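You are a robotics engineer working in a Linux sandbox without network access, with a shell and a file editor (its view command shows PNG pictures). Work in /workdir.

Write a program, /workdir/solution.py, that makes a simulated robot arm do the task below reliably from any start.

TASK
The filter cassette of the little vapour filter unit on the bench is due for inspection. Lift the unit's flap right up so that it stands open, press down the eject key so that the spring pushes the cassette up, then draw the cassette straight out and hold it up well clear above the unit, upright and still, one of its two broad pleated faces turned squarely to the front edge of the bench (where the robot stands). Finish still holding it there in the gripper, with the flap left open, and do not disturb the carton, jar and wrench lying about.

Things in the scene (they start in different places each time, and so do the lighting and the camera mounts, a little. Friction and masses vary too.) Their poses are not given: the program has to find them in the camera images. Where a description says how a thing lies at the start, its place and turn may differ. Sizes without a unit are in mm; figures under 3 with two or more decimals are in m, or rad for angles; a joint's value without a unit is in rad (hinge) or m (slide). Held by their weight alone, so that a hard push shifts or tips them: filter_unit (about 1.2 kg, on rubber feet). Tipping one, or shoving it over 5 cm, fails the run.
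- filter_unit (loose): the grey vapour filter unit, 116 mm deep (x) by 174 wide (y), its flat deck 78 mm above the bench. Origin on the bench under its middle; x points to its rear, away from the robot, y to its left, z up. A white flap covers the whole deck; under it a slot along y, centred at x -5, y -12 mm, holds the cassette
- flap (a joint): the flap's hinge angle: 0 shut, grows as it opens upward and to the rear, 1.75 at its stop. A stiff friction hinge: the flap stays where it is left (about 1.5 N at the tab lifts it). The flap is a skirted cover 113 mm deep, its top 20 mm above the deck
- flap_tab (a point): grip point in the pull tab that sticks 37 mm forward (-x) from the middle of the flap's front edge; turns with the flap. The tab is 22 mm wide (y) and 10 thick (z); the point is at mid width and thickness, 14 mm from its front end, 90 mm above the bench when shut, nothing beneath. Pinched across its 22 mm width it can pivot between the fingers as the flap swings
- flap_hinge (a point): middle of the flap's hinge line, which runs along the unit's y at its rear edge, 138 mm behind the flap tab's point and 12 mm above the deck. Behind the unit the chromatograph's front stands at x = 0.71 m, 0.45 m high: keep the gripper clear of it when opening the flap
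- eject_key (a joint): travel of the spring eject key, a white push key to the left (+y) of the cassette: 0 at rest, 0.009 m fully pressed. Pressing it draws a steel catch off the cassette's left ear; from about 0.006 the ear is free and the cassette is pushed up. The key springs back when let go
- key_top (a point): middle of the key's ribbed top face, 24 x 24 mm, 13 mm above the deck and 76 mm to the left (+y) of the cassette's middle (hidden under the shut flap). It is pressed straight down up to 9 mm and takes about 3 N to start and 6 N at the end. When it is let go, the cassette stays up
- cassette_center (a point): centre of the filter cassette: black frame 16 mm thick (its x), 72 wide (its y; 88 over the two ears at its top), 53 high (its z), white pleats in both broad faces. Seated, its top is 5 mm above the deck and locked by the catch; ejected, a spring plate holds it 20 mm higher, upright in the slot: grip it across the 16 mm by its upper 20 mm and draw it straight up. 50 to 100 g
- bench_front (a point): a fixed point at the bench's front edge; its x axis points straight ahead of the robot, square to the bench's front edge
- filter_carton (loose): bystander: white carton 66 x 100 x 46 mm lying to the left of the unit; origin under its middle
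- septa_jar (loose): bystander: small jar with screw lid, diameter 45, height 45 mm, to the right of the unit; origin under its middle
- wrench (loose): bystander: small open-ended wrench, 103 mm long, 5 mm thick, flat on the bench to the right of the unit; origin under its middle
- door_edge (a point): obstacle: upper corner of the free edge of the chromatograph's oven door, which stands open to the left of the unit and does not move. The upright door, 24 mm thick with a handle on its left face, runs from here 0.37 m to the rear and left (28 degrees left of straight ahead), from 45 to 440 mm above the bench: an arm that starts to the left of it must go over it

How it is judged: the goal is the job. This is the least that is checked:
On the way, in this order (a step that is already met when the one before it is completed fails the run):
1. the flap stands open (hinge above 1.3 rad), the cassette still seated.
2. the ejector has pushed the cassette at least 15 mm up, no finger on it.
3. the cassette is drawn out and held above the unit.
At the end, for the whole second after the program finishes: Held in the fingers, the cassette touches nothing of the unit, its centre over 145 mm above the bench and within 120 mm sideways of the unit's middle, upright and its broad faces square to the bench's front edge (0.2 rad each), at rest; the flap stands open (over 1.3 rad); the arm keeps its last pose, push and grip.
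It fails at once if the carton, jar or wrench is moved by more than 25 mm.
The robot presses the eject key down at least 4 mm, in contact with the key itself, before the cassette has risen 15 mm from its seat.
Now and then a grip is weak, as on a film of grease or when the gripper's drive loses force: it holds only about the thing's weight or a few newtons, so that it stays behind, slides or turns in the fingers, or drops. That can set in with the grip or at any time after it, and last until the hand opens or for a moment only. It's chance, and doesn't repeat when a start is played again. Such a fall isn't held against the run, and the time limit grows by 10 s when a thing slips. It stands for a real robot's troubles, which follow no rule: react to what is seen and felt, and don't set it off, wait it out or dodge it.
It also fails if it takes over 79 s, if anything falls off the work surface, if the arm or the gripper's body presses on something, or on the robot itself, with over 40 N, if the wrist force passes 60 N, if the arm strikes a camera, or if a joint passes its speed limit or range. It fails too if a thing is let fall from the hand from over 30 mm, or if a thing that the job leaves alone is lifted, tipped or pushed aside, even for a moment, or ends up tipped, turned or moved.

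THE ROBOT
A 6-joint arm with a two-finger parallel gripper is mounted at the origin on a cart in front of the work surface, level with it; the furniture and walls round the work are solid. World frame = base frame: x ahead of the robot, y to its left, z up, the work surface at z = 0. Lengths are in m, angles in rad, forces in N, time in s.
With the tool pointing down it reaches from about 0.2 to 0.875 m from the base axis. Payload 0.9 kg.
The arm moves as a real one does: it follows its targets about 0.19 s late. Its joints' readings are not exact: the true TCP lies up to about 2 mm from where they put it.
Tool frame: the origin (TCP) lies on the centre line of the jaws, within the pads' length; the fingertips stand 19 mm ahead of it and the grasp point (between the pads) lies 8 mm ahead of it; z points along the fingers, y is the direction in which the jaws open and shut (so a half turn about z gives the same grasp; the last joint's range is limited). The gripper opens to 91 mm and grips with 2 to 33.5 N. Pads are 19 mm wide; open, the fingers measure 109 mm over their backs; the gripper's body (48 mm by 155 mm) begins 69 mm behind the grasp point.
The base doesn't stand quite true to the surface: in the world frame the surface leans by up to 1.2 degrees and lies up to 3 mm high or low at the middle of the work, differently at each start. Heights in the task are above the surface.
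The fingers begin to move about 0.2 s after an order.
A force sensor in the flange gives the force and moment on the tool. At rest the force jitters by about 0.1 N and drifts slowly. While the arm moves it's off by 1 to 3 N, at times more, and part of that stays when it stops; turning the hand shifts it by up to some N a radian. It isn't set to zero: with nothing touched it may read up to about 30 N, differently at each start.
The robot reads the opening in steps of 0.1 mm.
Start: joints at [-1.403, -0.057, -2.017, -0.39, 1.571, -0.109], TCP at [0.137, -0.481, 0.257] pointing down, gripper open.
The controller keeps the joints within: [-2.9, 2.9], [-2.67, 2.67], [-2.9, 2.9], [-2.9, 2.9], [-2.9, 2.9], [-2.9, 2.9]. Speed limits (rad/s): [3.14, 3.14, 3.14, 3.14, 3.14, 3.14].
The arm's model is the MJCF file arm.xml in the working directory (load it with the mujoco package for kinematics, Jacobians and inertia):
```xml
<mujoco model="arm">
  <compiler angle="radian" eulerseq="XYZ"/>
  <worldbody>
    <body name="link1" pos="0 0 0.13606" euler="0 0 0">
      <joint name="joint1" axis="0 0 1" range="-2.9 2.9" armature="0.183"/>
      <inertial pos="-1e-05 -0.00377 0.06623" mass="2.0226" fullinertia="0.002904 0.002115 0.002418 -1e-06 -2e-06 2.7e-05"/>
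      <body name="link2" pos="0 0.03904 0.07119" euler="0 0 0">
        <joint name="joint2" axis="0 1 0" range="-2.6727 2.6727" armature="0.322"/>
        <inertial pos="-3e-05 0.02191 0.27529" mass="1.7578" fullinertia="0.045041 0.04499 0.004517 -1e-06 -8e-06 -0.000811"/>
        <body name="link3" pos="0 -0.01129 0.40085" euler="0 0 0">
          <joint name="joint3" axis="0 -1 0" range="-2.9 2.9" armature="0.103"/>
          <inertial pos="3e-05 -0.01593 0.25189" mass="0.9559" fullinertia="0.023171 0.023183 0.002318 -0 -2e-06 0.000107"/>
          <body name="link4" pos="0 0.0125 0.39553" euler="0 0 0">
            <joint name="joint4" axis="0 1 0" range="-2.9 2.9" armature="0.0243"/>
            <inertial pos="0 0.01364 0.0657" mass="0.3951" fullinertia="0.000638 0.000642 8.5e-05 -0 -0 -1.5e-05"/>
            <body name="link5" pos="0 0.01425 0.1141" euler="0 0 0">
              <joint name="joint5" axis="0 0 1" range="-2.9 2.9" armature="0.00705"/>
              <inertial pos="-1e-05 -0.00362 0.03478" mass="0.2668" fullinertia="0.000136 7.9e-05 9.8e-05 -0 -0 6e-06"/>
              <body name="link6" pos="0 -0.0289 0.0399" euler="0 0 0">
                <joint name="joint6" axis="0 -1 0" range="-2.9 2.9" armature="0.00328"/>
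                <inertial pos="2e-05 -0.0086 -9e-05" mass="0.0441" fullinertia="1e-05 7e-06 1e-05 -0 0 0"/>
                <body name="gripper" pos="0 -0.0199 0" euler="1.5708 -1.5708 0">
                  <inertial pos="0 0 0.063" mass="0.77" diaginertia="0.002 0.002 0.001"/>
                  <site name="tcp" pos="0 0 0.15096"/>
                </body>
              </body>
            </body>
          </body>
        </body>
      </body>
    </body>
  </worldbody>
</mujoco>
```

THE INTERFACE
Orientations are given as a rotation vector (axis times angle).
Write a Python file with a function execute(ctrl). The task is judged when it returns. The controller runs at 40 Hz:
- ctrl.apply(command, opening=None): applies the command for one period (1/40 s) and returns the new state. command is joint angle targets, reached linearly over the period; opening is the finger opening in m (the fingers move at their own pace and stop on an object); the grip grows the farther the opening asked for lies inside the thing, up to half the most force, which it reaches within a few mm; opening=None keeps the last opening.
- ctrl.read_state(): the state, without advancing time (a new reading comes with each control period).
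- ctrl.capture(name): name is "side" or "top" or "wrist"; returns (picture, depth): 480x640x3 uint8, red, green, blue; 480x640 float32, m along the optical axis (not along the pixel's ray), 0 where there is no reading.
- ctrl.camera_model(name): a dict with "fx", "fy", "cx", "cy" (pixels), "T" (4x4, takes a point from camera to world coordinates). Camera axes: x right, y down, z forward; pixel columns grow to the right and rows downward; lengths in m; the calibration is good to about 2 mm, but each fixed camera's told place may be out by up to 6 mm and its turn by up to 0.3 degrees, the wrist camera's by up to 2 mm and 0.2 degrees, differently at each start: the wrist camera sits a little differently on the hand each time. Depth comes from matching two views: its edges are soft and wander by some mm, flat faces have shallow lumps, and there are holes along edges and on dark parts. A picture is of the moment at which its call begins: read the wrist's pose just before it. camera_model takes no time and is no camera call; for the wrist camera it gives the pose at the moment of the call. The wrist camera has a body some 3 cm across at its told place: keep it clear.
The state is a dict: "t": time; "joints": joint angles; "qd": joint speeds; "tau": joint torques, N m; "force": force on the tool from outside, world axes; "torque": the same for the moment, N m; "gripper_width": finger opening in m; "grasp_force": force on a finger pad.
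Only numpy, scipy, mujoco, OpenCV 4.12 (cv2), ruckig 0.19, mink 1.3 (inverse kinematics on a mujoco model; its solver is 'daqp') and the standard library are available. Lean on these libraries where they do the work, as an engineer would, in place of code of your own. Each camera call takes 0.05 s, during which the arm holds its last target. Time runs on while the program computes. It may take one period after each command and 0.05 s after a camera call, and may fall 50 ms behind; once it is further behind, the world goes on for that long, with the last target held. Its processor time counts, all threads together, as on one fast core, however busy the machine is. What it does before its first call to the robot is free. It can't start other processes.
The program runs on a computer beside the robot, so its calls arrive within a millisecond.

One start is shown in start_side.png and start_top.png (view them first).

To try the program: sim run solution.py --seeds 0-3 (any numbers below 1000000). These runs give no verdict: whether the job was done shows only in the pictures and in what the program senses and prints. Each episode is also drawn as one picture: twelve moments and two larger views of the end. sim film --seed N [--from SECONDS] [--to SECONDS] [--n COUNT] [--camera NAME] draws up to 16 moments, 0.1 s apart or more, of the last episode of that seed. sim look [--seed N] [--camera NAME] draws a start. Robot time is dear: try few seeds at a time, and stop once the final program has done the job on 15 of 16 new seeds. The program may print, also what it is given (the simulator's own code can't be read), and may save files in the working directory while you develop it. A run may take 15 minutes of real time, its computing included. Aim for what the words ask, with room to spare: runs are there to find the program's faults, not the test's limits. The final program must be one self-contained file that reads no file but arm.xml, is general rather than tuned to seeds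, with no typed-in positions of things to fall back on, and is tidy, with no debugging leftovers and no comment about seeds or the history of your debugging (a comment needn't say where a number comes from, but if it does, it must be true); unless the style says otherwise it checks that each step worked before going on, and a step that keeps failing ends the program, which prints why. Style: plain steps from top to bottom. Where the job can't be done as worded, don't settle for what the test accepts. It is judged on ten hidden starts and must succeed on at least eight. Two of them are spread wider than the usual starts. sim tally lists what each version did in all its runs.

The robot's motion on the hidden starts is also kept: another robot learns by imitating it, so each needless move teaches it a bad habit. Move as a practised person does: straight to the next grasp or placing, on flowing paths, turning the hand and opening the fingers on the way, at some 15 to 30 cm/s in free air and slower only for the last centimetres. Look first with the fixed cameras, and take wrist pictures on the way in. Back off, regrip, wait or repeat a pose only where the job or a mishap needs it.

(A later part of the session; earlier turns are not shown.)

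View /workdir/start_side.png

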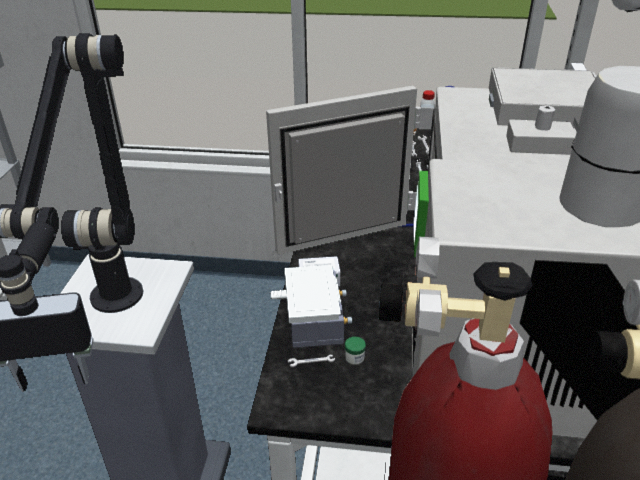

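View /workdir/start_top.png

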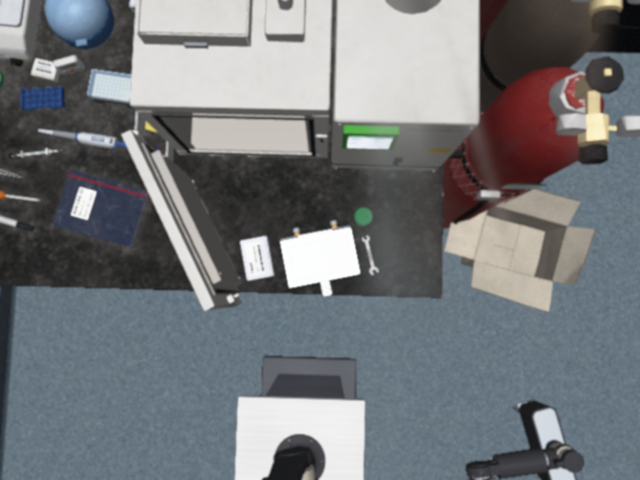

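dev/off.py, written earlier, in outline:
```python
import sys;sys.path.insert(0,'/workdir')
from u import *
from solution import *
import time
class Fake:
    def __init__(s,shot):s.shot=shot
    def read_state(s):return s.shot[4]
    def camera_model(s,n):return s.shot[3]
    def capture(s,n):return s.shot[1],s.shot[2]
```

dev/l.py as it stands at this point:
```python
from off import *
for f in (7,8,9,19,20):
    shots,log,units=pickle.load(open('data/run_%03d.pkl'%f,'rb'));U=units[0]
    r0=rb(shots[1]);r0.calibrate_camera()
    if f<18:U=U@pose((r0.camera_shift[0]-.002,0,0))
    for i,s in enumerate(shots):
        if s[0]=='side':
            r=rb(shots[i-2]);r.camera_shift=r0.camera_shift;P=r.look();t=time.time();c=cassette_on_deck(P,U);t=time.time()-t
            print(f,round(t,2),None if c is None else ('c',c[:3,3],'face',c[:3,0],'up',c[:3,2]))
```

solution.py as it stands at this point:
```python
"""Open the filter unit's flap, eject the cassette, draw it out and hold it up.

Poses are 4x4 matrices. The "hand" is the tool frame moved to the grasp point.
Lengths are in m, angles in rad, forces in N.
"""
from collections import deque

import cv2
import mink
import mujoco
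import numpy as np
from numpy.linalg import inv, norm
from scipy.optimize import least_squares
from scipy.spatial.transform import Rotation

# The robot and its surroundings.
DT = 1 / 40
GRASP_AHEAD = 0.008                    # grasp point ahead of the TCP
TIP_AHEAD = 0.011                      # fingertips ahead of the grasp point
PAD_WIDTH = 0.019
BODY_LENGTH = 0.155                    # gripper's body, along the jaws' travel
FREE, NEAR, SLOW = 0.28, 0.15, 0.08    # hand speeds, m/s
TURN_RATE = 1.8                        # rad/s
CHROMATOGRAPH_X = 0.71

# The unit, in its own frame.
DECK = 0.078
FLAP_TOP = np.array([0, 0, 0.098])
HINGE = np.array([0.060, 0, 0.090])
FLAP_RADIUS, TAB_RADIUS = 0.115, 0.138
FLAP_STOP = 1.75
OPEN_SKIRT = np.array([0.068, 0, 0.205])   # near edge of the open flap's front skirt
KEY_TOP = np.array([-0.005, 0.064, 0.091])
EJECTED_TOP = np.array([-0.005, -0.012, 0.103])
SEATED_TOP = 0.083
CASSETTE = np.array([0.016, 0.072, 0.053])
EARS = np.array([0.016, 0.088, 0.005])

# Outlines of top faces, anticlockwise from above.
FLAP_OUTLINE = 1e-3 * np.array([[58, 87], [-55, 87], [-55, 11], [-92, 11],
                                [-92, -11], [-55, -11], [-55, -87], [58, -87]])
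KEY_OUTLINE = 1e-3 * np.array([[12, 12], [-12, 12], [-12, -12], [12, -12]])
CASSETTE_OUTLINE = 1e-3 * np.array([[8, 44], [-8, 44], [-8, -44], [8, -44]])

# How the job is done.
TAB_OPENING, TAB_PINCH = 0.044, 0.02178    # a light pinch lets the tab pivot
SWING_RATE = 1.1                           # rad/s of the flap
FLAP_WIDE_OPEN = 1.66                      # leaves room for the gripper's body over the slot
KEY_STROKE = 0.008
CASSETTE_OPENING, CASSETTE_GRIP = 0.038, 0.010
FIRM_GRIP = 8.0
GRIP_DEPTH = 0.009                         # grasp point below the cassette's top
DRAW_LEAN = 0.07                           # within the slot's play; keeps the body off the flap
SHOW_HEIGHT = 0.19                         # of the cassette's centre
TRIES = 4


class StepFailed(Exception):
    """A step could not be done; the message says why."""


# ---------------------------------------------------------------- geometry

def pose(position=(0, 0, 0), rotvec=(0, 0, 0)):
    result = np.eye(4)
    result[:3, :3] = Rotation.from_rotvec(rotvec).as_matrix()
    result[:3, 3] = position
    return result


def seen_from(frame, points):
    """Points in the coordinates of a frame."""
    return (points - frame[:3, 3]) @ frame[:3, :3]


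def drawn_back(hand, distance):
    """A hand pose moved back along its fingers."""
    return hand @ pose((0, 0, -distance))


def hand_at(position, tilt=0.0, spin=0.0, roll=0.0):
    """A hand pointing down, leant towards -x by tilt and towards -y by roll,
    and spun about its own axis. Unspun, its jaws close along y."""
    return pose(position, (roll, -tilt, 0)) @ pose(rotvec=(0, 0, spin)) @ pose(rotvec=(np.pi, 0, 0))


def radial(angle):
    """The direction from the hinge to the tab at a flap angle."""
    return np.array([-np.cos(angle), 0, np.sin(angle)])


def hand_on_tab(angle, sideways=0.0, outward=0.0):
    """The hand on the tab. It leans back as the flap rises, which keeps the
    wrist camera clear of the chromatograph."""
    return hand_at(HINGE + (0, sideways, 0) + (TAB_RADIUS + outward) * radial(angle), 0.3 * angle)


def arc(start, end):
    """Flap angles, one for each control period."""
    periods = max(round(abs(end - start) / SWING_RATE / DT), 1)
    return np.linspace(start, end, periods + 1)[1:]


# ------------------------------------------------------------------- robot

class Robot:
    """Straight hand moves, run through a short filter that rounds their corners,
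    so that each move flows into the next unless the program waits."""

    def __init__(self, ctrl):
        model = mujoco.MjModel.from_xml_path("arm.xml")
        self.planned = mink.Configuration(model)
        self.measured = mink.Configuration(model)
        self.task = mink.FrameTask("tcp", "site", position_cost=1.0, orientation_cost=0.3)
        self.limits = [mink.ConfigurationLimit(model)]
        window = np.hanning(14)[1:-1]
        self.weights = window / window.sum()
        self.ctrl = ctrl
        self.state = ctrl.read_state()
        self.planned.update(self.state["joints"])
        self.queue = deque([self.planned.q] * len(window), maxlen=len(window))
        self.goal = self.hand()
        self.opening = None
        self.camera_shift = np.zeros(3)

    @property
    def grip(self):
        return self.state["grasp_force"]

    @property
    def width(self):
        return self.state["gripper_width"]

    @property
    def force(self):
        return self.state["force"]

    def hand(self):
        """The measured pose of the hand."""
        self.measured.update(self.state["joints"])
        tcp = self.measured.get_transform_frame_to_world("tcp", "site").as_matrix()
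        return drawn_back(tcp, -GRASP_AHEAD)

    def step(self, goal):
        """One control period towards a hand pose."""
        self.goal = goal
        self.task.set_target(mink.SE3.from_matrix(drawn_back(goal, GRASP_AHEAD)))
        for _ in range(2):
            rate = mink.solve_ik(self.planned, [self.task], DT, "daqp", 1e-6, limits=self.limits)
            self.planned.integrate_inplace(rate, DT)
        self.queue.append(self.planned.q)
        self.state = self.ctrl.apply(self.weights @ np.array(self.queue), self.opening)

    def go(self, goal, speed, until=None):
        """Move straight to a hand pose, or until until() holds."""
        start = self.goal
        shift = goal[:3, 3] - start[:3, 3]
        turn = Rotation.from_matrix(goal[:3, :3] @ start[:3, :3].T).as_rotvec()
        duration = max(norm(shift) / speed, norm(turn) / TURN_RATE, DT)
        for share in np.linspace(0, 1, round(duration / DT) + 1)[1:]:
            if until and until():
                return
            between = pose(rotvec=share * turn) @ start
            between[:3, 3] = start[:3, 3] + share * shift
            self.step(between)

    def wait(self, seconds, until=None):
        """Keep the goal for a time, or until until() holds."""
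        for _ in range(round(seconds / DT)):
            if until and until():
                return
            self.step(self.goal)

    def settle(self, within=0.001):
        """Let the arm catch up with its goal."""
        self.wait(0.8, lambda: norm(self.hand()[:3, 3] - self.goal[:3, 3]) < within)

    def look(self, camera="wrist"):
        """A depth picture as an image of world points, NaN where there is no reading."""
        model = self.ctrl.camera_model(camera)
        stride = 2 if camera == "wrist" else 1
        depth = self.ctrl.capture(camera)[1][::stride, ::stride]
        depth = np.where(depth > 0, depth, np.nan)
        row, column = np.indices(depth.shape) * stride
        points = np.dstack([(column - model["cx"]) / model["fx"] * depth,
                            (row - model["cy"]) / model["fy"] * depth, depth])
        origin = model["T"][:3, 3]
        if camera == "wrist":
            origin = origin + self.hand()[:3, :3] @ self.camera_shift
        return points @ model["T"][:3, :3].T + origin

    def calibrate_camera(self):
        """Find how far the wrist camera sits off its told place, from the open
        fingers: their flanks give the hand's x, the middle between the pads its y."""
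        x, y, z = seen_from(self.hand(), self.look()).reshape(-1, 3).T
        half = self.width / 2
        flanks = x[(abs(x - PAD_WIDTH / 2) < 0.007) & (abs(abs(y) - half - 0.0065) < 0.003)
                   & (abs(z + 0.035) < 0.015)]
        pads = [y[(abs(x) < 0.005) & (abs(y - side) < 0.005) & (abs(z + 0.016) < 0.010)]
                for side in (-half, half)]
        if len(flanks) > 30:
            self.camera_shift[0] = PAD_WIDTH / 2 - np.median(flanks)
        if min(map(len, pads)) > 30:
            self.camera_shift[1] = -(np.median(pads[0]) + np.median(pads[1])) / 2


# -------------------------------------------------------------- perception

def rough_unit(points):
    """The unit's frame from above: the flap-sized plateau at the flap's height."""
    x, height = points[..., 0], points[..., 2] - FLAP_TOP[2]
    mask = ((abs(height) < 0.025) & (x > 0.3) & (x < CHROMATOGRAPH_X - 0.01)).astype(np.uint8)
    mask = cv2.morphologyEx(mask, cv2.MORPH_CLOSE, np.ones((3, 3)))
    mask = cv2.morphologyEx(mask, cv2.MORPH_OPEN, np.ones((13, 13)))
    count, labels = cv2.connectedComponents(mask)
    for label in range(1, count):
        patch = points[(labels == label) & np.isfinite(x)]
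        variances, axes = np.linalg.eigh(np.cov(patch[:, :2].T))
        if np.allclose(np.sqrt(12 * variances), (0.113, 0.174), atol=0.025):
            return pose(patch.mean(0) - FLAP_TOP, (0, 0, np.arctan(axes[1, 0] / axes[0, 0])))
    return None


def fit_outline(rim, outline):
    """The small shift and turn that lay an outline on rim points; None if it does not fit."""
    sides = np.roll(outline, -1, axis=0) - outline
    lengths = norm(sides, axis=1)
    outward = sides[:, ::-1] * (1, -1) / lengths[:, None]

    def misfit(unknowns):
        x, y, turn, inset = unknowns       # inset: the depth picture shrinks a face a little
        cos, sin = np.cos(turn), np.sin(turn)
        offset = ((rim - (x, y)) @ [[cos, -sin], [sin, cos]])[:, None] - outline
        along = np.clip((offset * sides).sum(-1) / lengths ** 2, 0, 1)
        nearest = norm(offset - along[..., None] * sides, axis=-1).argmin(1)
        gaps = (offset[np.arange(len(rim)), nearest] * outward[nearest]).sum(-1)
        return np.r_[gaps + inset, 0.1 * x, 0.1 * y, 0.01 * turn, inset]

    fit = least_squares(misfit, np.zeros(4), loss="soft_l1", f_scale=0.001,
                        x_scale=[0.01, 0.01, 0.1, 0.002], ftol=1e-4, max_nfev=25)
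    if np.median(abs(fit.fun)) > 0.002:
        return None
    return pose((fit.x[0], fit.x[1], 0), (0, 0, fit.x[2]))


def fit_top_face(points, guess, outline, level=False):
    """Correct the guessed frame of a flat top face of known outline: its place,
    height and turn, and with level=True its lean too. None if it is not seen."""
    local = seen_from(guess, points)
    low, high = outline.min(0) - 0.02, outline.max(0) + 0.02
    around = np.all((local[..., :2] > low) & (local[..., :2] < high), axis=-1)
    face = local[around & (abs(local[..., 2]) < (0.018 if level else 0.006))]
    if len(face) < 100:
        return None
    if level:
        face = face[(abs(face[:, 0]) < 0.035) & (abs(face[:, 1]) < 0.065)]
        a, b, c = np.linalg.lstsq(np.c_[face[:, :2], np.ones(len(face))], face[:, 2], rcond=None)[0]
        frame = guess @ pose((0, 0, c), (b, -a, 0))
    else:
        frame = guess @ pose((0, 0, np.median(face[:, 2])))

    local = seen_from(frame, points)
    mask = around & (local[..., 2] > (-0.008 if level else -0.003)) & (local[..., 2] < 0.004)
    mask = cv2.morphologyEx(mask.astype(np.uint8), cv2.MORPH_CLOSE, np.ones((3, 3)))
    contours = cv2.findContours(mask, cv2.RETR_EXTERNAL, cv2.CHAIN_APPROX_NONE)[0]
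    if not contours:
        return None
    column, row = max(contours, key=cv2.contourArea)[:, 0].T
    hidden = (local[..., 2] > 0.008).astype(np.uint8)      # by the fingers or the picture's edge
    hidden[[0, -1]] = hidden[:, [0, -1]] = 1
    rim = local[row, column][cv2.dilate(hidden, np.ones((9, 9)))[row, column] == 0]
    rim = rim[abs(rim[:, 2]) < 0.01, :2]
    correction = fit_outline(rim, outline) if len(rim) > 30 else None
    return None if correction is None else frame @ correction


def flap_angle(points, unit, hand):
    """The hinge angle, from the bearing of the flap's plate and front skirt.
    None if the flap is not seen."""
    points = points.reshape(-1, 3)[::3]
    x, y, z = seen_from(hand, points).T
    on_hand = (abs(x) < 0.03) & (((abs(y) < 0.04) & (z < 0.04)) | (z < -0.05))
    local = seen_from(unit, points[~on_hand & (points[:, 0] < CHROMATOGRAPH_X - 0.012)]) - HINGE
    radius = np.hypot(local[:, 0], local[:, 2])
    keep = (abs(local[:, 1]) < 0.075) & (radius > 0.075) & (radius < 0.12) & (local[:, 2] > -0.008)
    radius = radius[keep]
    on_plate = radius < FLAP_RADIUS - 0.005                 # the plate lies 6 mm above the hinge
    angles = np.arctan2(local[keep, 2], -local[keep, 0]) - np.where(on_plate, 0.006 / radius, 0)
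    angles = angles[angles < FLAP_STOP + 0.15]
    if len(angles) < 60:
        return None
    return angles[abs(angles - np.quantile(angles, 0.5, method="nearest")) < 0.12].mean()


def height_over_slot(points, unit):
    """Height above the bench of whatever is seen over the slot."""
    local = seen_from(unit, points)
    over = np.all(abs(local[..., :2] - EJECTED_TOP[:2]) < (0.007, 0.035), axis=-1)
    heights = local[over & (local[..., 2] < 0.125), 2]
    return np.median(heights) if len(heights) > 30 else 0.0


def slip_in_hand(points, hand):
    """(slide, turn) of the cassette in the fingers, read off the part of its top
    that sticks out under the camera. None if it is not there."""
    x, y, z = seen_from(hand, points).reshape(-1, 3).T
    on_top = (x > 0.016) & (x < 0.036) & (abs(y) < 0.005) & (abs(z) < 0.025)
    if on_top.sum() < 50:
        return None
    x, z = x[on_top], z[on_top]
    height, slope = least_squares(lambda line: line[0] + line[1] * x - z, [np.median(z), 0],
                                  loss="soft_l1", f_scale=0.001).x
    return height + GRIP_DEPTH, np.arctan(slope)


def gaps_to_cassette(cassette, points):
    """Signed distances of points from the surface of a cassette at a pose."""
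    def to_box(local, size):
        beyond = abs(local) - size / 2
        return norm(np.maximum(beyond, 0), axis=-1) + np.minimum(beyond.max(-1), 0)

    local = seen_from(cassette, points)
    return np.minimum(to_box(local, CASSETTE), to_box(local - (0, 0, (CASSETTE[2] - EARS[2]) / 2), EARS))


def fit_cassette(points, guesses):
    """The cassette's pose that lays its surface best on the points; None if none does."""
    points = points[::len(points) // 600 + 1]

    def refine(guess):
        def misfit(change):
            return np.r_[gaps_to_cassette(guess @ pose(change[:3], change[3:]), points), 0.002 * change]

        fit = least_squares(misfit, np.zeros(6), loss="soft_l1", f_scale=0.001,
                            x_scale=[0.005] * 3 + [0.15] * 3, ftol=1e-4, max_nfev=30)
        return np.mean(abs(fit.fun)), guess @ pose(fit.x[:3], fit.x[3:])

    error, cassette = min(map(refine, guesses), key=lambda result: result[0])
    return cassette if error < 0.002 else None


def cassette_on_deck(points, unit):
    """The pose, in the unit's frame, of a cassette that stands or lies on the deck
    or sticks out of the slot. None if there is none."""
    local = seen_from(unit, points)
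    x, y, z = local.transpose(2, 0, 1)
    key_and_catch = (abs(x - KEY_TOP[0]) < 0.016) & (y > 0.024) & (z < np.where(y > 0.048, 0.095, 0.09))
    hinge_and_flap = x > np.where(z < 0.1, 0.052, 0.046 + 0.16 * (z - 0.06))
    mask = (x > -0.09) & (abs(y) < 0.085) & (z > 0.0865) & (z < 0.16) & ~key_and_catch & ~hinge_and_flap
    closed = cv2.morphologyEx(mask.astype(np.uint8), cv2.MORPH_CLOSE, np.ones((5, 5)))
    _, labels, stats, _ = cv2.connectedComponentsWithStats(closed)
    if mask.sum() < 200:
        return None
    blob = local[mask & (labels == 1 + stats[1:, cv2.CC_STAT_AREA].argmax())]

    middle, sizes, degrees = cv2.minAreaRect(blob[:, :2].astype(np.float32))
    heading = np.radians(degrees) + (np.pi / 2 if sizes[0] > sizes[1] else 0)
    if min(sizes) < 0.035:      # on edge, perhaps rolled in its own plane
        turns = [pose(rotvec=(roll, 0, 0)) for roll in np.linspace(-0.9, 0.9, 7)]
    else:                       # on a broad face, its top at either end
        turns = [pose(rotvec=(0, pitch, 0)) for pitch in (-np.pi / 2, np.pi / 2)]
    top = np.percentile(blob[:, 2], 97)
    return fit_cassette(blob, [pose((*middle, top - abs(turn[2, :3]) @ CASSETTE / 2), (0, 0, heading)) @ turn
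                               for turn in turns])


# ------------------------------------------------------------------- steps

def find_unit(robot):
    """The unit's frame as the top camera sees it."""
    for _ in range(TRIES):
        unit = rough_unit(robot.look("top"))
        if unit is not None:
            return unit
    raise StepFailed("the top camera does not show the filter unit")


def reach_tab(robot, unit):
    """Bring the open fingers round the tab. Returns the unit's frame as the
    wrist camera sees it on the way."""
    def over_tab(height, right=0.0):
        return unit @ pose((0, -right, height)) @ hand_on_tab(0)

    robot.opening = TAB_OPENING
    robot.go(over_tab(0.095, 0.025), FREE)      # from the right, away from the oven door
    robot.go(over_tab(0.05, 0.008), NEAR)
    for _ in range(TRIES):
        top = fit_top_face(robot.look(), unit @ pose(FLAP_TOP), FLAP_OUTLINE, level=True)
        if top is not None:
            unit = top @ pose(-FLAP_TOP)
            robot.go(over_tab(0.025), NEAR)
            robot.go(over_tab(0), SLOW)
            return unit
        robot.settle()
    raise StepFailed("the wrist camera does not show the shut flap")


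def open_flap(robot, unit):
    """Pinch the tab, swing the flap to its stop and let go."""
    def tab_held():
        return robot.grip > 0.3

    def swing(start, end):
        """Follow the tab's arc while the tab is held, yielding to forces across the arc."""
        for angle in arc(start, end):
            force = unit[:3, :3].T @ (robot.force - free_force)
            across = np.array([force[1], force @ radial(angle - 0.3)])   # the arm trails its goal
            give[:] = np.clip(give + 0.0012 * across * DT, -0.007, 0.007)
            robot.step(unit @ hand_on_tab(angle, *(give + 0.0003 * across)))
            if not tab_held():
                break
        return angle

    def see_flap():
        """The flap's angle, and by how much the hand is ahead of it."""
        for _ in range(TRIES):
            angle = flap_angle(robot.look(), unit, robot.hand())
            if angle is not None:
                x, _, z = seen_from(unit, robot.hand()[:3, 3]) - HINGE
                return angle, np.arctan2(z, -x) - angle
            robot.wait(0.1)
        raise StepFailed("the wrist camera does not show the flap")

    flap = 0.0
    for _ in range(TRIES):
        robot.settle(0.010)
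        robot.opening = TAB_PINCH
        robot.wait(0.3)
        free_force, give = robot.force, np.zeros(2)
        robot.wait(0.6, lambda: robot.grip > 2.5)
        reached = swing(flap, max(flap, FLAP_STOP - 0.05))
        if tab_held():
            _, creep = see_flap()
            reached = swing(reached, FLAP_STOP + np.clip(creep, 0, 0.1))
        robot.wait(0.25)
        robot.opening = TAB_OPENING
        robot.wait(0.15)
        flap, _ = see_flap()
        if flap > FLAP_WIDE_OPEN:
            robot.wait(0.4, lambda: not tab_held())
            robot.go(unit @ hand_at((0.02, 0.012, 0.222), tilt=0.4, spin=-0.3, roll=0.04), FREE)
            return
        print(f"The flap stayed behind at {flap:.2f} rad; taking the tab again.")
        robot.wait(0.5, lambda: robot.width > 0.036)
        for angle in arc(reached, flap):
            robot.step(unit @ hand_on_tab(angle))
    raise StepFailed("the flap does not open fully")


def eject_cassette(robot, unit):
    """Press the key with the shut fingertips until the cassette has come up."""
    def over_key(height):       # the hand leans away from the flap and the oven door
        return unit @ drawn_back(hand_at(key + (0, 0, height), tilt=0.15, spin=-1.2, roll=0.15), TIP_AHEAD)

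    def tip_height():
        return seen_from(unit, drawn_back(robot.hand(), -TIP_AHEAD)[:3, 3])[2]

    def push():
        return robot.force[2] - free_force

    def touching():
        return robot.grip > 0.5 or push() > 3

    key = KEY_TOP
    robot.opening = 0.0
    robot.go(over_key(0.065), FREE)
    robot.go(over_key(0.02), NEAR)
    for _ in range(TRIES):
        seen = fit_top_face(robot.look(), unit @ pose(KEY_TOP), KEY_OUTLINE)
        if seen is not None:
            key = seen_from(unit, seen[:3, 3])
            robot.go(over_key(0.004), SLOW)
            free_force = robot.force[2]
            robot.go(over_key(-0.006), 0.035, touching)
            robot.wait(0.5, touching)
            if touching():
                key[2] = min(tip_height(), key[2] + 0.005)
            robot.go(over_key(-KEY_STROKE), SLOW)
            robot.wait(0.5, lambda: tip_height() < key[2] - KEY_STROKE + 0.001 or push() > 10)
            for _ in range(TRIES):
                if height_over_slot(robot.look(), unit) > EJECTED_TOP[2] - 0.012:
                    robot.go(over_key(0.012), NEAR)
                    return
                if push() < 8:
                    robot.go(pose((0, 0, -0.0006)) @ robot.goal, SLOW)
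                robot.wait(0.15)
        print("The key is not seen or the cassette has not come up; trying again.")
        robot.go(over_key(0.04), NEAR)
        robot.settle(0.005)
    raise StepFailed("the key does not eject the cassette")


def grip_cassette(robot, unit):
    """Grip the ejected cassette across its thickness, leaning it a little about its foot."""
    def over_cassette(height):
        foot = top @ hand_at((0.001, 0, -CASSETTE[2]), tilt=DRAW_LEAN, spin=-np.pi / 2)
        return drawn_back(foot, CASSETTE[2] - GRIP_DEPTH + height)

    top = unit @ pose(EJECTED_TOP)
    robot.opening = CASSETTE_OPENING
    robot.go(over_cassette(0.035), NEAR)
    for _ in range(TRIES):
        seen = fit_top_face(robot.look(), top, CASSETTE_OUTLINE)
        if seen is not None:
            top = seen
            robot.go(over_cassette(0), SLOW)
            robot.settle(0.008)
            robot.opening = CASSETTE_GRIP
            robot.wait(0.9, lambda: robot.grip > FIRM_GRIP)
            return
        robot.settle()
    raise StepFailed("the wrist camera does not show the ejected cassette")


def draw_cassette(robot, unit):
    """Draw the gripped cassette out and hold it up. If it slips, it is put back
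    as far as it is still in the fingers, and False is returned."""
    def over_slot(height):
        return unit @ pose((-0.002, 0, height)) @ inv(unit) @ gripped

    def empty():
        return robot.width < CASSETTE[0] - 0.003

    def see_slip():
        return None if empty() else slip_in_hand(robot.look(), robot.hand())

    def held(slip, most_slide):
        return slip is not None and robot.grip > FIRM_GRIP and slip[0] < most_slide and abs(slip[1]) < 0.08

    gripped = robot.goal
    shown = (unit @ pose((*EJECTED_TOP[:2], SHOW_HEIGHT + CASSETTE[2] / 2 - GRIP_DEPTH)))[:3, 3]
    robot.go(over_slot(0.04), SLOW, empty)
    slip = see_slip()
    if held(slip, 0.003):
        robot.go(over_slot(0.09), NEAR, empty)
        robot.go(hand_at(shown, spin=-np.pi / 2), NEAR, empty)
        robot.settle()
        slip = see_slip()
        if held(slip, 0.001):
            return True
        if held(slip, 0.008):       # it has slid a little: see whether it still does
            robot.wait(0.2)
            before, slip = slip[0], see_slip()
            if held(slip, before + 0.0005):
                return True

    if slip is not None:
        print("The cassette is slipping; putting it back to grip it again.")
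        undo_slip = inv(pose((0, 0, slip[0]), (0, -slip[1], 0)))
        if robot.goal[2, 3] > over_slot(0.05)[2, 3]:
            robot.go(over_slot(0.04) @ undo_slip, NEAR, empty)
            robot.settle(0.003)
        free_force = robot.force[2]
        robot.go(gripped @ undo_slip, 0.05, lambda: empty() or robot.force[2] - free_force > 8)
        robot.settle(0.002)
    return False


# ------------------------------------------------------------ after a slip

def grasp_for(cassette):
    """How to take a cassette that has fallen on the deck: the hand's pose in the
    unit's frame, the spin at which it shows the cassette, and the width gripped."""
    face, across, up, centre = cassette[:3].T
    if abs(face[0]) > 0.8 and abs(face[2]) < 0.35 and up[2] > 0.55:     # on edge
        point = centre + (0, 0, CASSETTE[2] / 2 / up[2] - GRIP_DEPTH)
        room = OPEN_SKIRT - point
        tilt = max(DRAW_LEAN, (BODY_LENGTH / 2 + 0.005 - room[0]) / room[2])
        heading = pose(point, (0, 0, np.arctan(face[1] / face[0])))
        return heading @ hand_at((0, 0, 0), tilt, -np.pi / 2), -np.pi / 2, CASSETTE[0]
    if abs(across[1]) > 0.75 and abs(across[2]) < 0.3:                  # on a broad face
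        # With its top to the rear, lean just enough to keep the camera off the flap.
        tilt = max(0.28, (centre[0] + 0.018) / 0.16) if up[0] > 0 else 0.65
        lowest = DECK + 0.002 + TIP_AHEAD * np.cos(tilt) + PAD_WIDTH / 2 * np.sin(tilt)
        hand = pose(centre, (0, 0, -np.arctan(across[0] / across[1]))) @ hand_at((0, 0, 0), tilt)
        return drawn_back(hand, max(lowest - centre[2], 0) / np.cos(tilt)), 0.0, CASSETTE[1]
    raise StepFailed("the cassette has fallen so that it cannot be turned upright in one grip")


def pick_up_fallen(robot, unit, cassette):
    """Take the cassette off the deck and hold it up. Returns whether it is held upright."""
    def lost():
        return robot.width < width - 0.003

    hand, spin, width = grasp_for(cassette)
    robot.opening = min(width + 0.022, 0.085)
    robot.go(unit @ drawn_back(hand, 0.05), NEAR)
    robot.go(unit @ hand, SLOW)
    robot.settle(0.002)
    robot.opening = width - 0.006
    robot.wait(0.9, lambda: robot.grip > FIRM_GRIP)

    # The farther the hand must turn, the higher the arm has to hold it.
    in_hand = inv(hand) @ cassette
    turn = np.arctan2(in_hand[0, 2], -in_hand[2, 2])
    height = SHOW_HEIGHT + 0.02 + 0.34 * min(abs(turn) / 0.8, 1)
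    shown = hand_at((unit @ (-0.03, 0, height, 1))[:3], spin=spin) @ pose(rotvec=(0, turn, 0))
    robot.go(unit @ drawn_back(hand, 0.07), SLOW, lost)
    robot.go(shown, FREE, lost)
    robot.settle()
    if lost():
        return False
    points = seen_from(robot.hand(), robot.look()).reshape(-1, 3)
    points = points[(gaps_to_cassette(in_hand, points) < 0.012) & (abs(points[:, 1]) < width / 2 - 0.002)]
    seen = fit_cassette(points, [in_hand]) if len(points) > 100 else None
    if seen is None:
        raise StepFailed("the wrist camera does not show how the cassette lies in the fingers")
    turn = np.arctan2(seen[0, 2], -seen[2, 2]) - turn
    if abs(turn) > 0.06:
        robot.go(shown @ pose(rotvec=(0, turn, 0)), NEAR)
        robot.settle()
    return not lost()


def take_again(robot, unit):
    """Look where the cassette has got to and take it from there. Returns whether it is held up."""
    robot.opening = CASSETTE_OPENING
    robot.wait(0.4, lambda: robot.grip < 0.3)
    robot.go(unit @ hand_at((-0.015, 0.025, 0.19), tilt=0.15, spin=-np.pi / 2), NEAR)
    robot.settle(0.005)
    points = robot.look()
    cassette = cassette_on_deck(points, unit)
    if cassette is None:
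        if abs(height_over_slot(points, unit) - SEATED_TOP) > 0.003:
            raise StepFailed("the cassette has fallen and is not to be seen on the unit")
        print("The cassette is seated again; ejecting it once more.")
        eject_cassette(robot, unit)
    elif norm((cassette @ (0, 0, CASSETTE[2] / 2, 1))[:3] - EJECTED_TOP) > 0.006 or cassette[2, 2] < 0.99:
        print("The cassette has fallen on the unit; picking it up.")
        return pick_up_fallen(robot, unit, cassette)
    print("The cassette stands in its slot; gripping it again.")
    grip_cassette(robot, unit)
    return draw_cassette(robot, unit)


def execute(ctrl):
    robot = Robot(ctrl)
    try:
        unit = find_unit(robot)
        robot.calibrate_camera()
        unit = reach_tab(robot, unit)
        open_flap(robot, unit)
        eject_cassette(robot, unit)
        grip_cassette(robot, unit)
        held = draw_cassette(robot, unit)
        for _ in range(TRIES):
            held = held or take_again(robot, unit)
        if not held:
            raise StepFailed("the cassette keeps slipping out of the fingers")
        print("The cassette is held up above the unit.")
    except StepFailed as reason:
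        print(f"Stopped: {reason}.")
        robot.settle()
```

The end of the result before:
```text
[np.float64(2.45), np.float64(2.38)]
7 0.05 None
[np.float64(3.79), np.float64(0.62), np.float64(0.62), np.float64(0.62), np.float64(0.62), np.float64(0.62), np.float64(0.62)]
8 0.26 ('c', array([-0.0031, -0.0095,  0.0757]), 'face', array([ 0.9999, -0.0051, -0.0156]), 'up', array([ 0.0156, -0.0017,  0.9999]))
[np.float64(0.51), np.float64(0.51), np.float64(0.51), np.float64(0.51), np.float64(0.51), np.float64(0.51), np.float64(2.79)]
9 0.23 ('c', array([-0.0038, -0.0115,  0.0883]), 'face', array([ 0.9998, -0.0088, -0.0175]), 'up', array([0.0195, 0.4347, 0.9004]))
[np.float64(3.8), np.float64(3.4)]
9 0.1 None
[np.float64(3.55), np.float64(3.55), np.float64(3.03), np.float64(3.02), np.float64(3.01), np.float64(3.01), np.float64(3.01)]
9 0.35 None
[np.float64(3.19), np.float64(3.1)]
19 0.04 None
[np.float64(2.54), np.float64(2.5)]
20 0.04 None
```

```bash
cd /workdir; cat > dev/m.py <<'E'
from off import *
import solution
ims=[]
def spy(points,guesses):
    im=np.zeros((900,600,3),np.uint8);p=points*1000
    col=cm(p[:,2][None],84,100,np.ones((1,len(p)),bool))[0]
    for q,c in zip(p,col):
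        cv2.circle(im,(int(150+q[0]*6),int(250-q[1]*6)),2,c.tolist(),-1)
        if abs(q[1]+12)<30:cv2.circle(im,(int(150+q[0]*6),int(850-(q[2]-78)*6)),1,(255,255,255),-1)
    for g in range(0,600,60):cv2.line(im,(g+30,0),(g+30,900),(70,70,70))
    for g in range(0,5):cv2.line(im,(0,850-g*30),(600,850-g*30),(70,70,70))
    ims.append(im)
solution.fit_cassette=spy
for f in (7,19,20):
    shots,log,units=pickle.load(open('data/run_%03d.pkl'%f,'rb'));U=units[0]
    r0=rb(shots[1]);r0.calibrate_camera()
    i=[i for i,s in enumerate(shots) if s[0]=='side'][0]
    r=rb(shots[i-2]);r.camera_shift=r0.camera_shift;cassette_on_deck(r.look(),U)
cv2.imwrite('pics/m.png',np.hstack(ims))
E
python dev/m.py
```

View /workdir/pics/m.png

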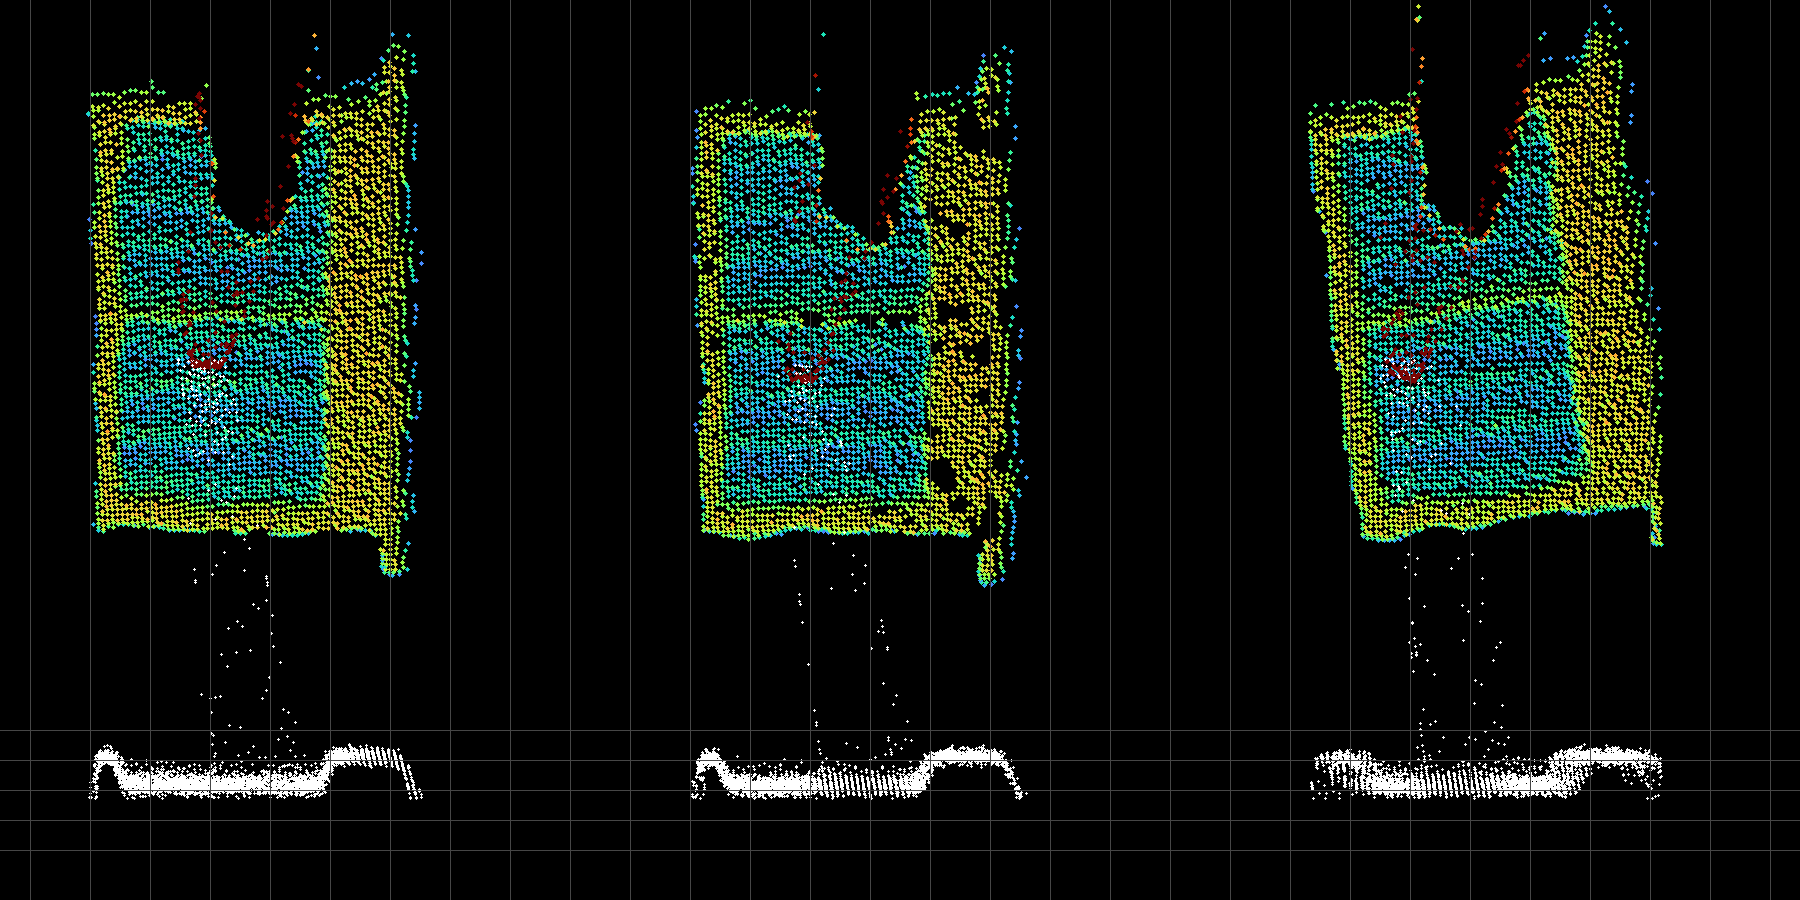

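```bash
cd /workdir; python - <<'E'
s=open('solution.py').read()
def rep(a,b):
    global s
    assert s.count(a)==1,a
    s=s.replace(a,b)
rep('''    return np.minimum(to_box(local, CASSETTE), to_box(local - (0, 0, (CASSETTE[2] - EARS[2]) / 2), EARS))
''','''    local[:, 0] = abs(local[:, 0])
    frame = np.maximum(to_box(local, CASSETTE), -to_box(local - RECESS_MIDDLE, RECESS))
    return np.minimum(frame, to_box(local - (0, 0, (CASSETTE[2] - EARS[2]) / 2), EARS))
''')
rep('''EARS = np.array([0.016, 0.088, 0.005])
''','''EARS = np.array([0.016, 0.088, 0.005])
RECESS = np.array([0.020, 0.062, 0.035])   # cut out of each broad face, down to the pleats
RECESS_MIDDLE = np.array([0.0137, 0, -0.0045])
''')
rep("return np.mean(abs(fit.fun)), guess","return np.minimum(abs(fit.fun), 0.004).mean(), guess")
rep("error < 0.002 else","error < 0.0015 else")
rep("& (z < 0.16) &","& (z < 0.15) &")
open('solution.py','w').write(s)
E
sed -i 's/^    error, cassette = min(map(refine, guesses)/    print([round(float(refine(g)[0])*1000,2) for g in guesses])\n&/' solution.py; python dev/l.py; sed -i '/print(\[round(float(refine/d' solution.py
```

```text
[1.23, 0.79]
7 0.1 ('c', array([ 0.0152, -0.0099,  0.0854]), 'face', array([ 0.0027,  0.0079, -1.    ]), 'up', array([ 1.    , -0.0078,  0.0026]))
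[1.89, 0.61, 0.61, 0.61, 0.61, 0.61, 1.93]
8 0.27 ('c', array([-0.0032, -0.0095,  0.0757]), 'face', array([ 0.9998, -0.0047, -0.021 ]), 'up', array([ 0.021 , -0.0016,  0.9998]))
[1.68, 0.53, 0.53, 0.53, 2.0, 2.1, 2.09]
9 0.35 ('c', array([-0.0043, -0.0116,  0.0883]), 'face', array([ 0.9989, -0.013 , -0.0452]), 'up', array([0.0464, 0.435 , 0.8992]))
[2.2, 1.89]
9 0.18 None
[2.05, 1.37, 1.37, 2.06, 2.01, 1.97, 1.97]
9 0.38 ('c', array([ 0.0022, -0.0073,  0.1008]), 'face', array([-0.9937, -0.0404, -0.1046]), 'up', array([-0.094 , -0.2083,  0.9735]))
[1.12, 0.74]
19 0.11 ('c', array([ 0.017 , -0.0112,  0.0852]), 'face', array([ 0.0122,  0.0035, -0.9999]), 'up', array([0.9999, 0.007 , 0.0122]))
[1.16, 0.75]
20 0.09 ('c', array([ 0.0234, -0.0088,  0.0853]), 'face', array([ 0.0035,  0.005 , -1.    ]), 'up', array([0.9923, 0.1239, 0.0041]))
```

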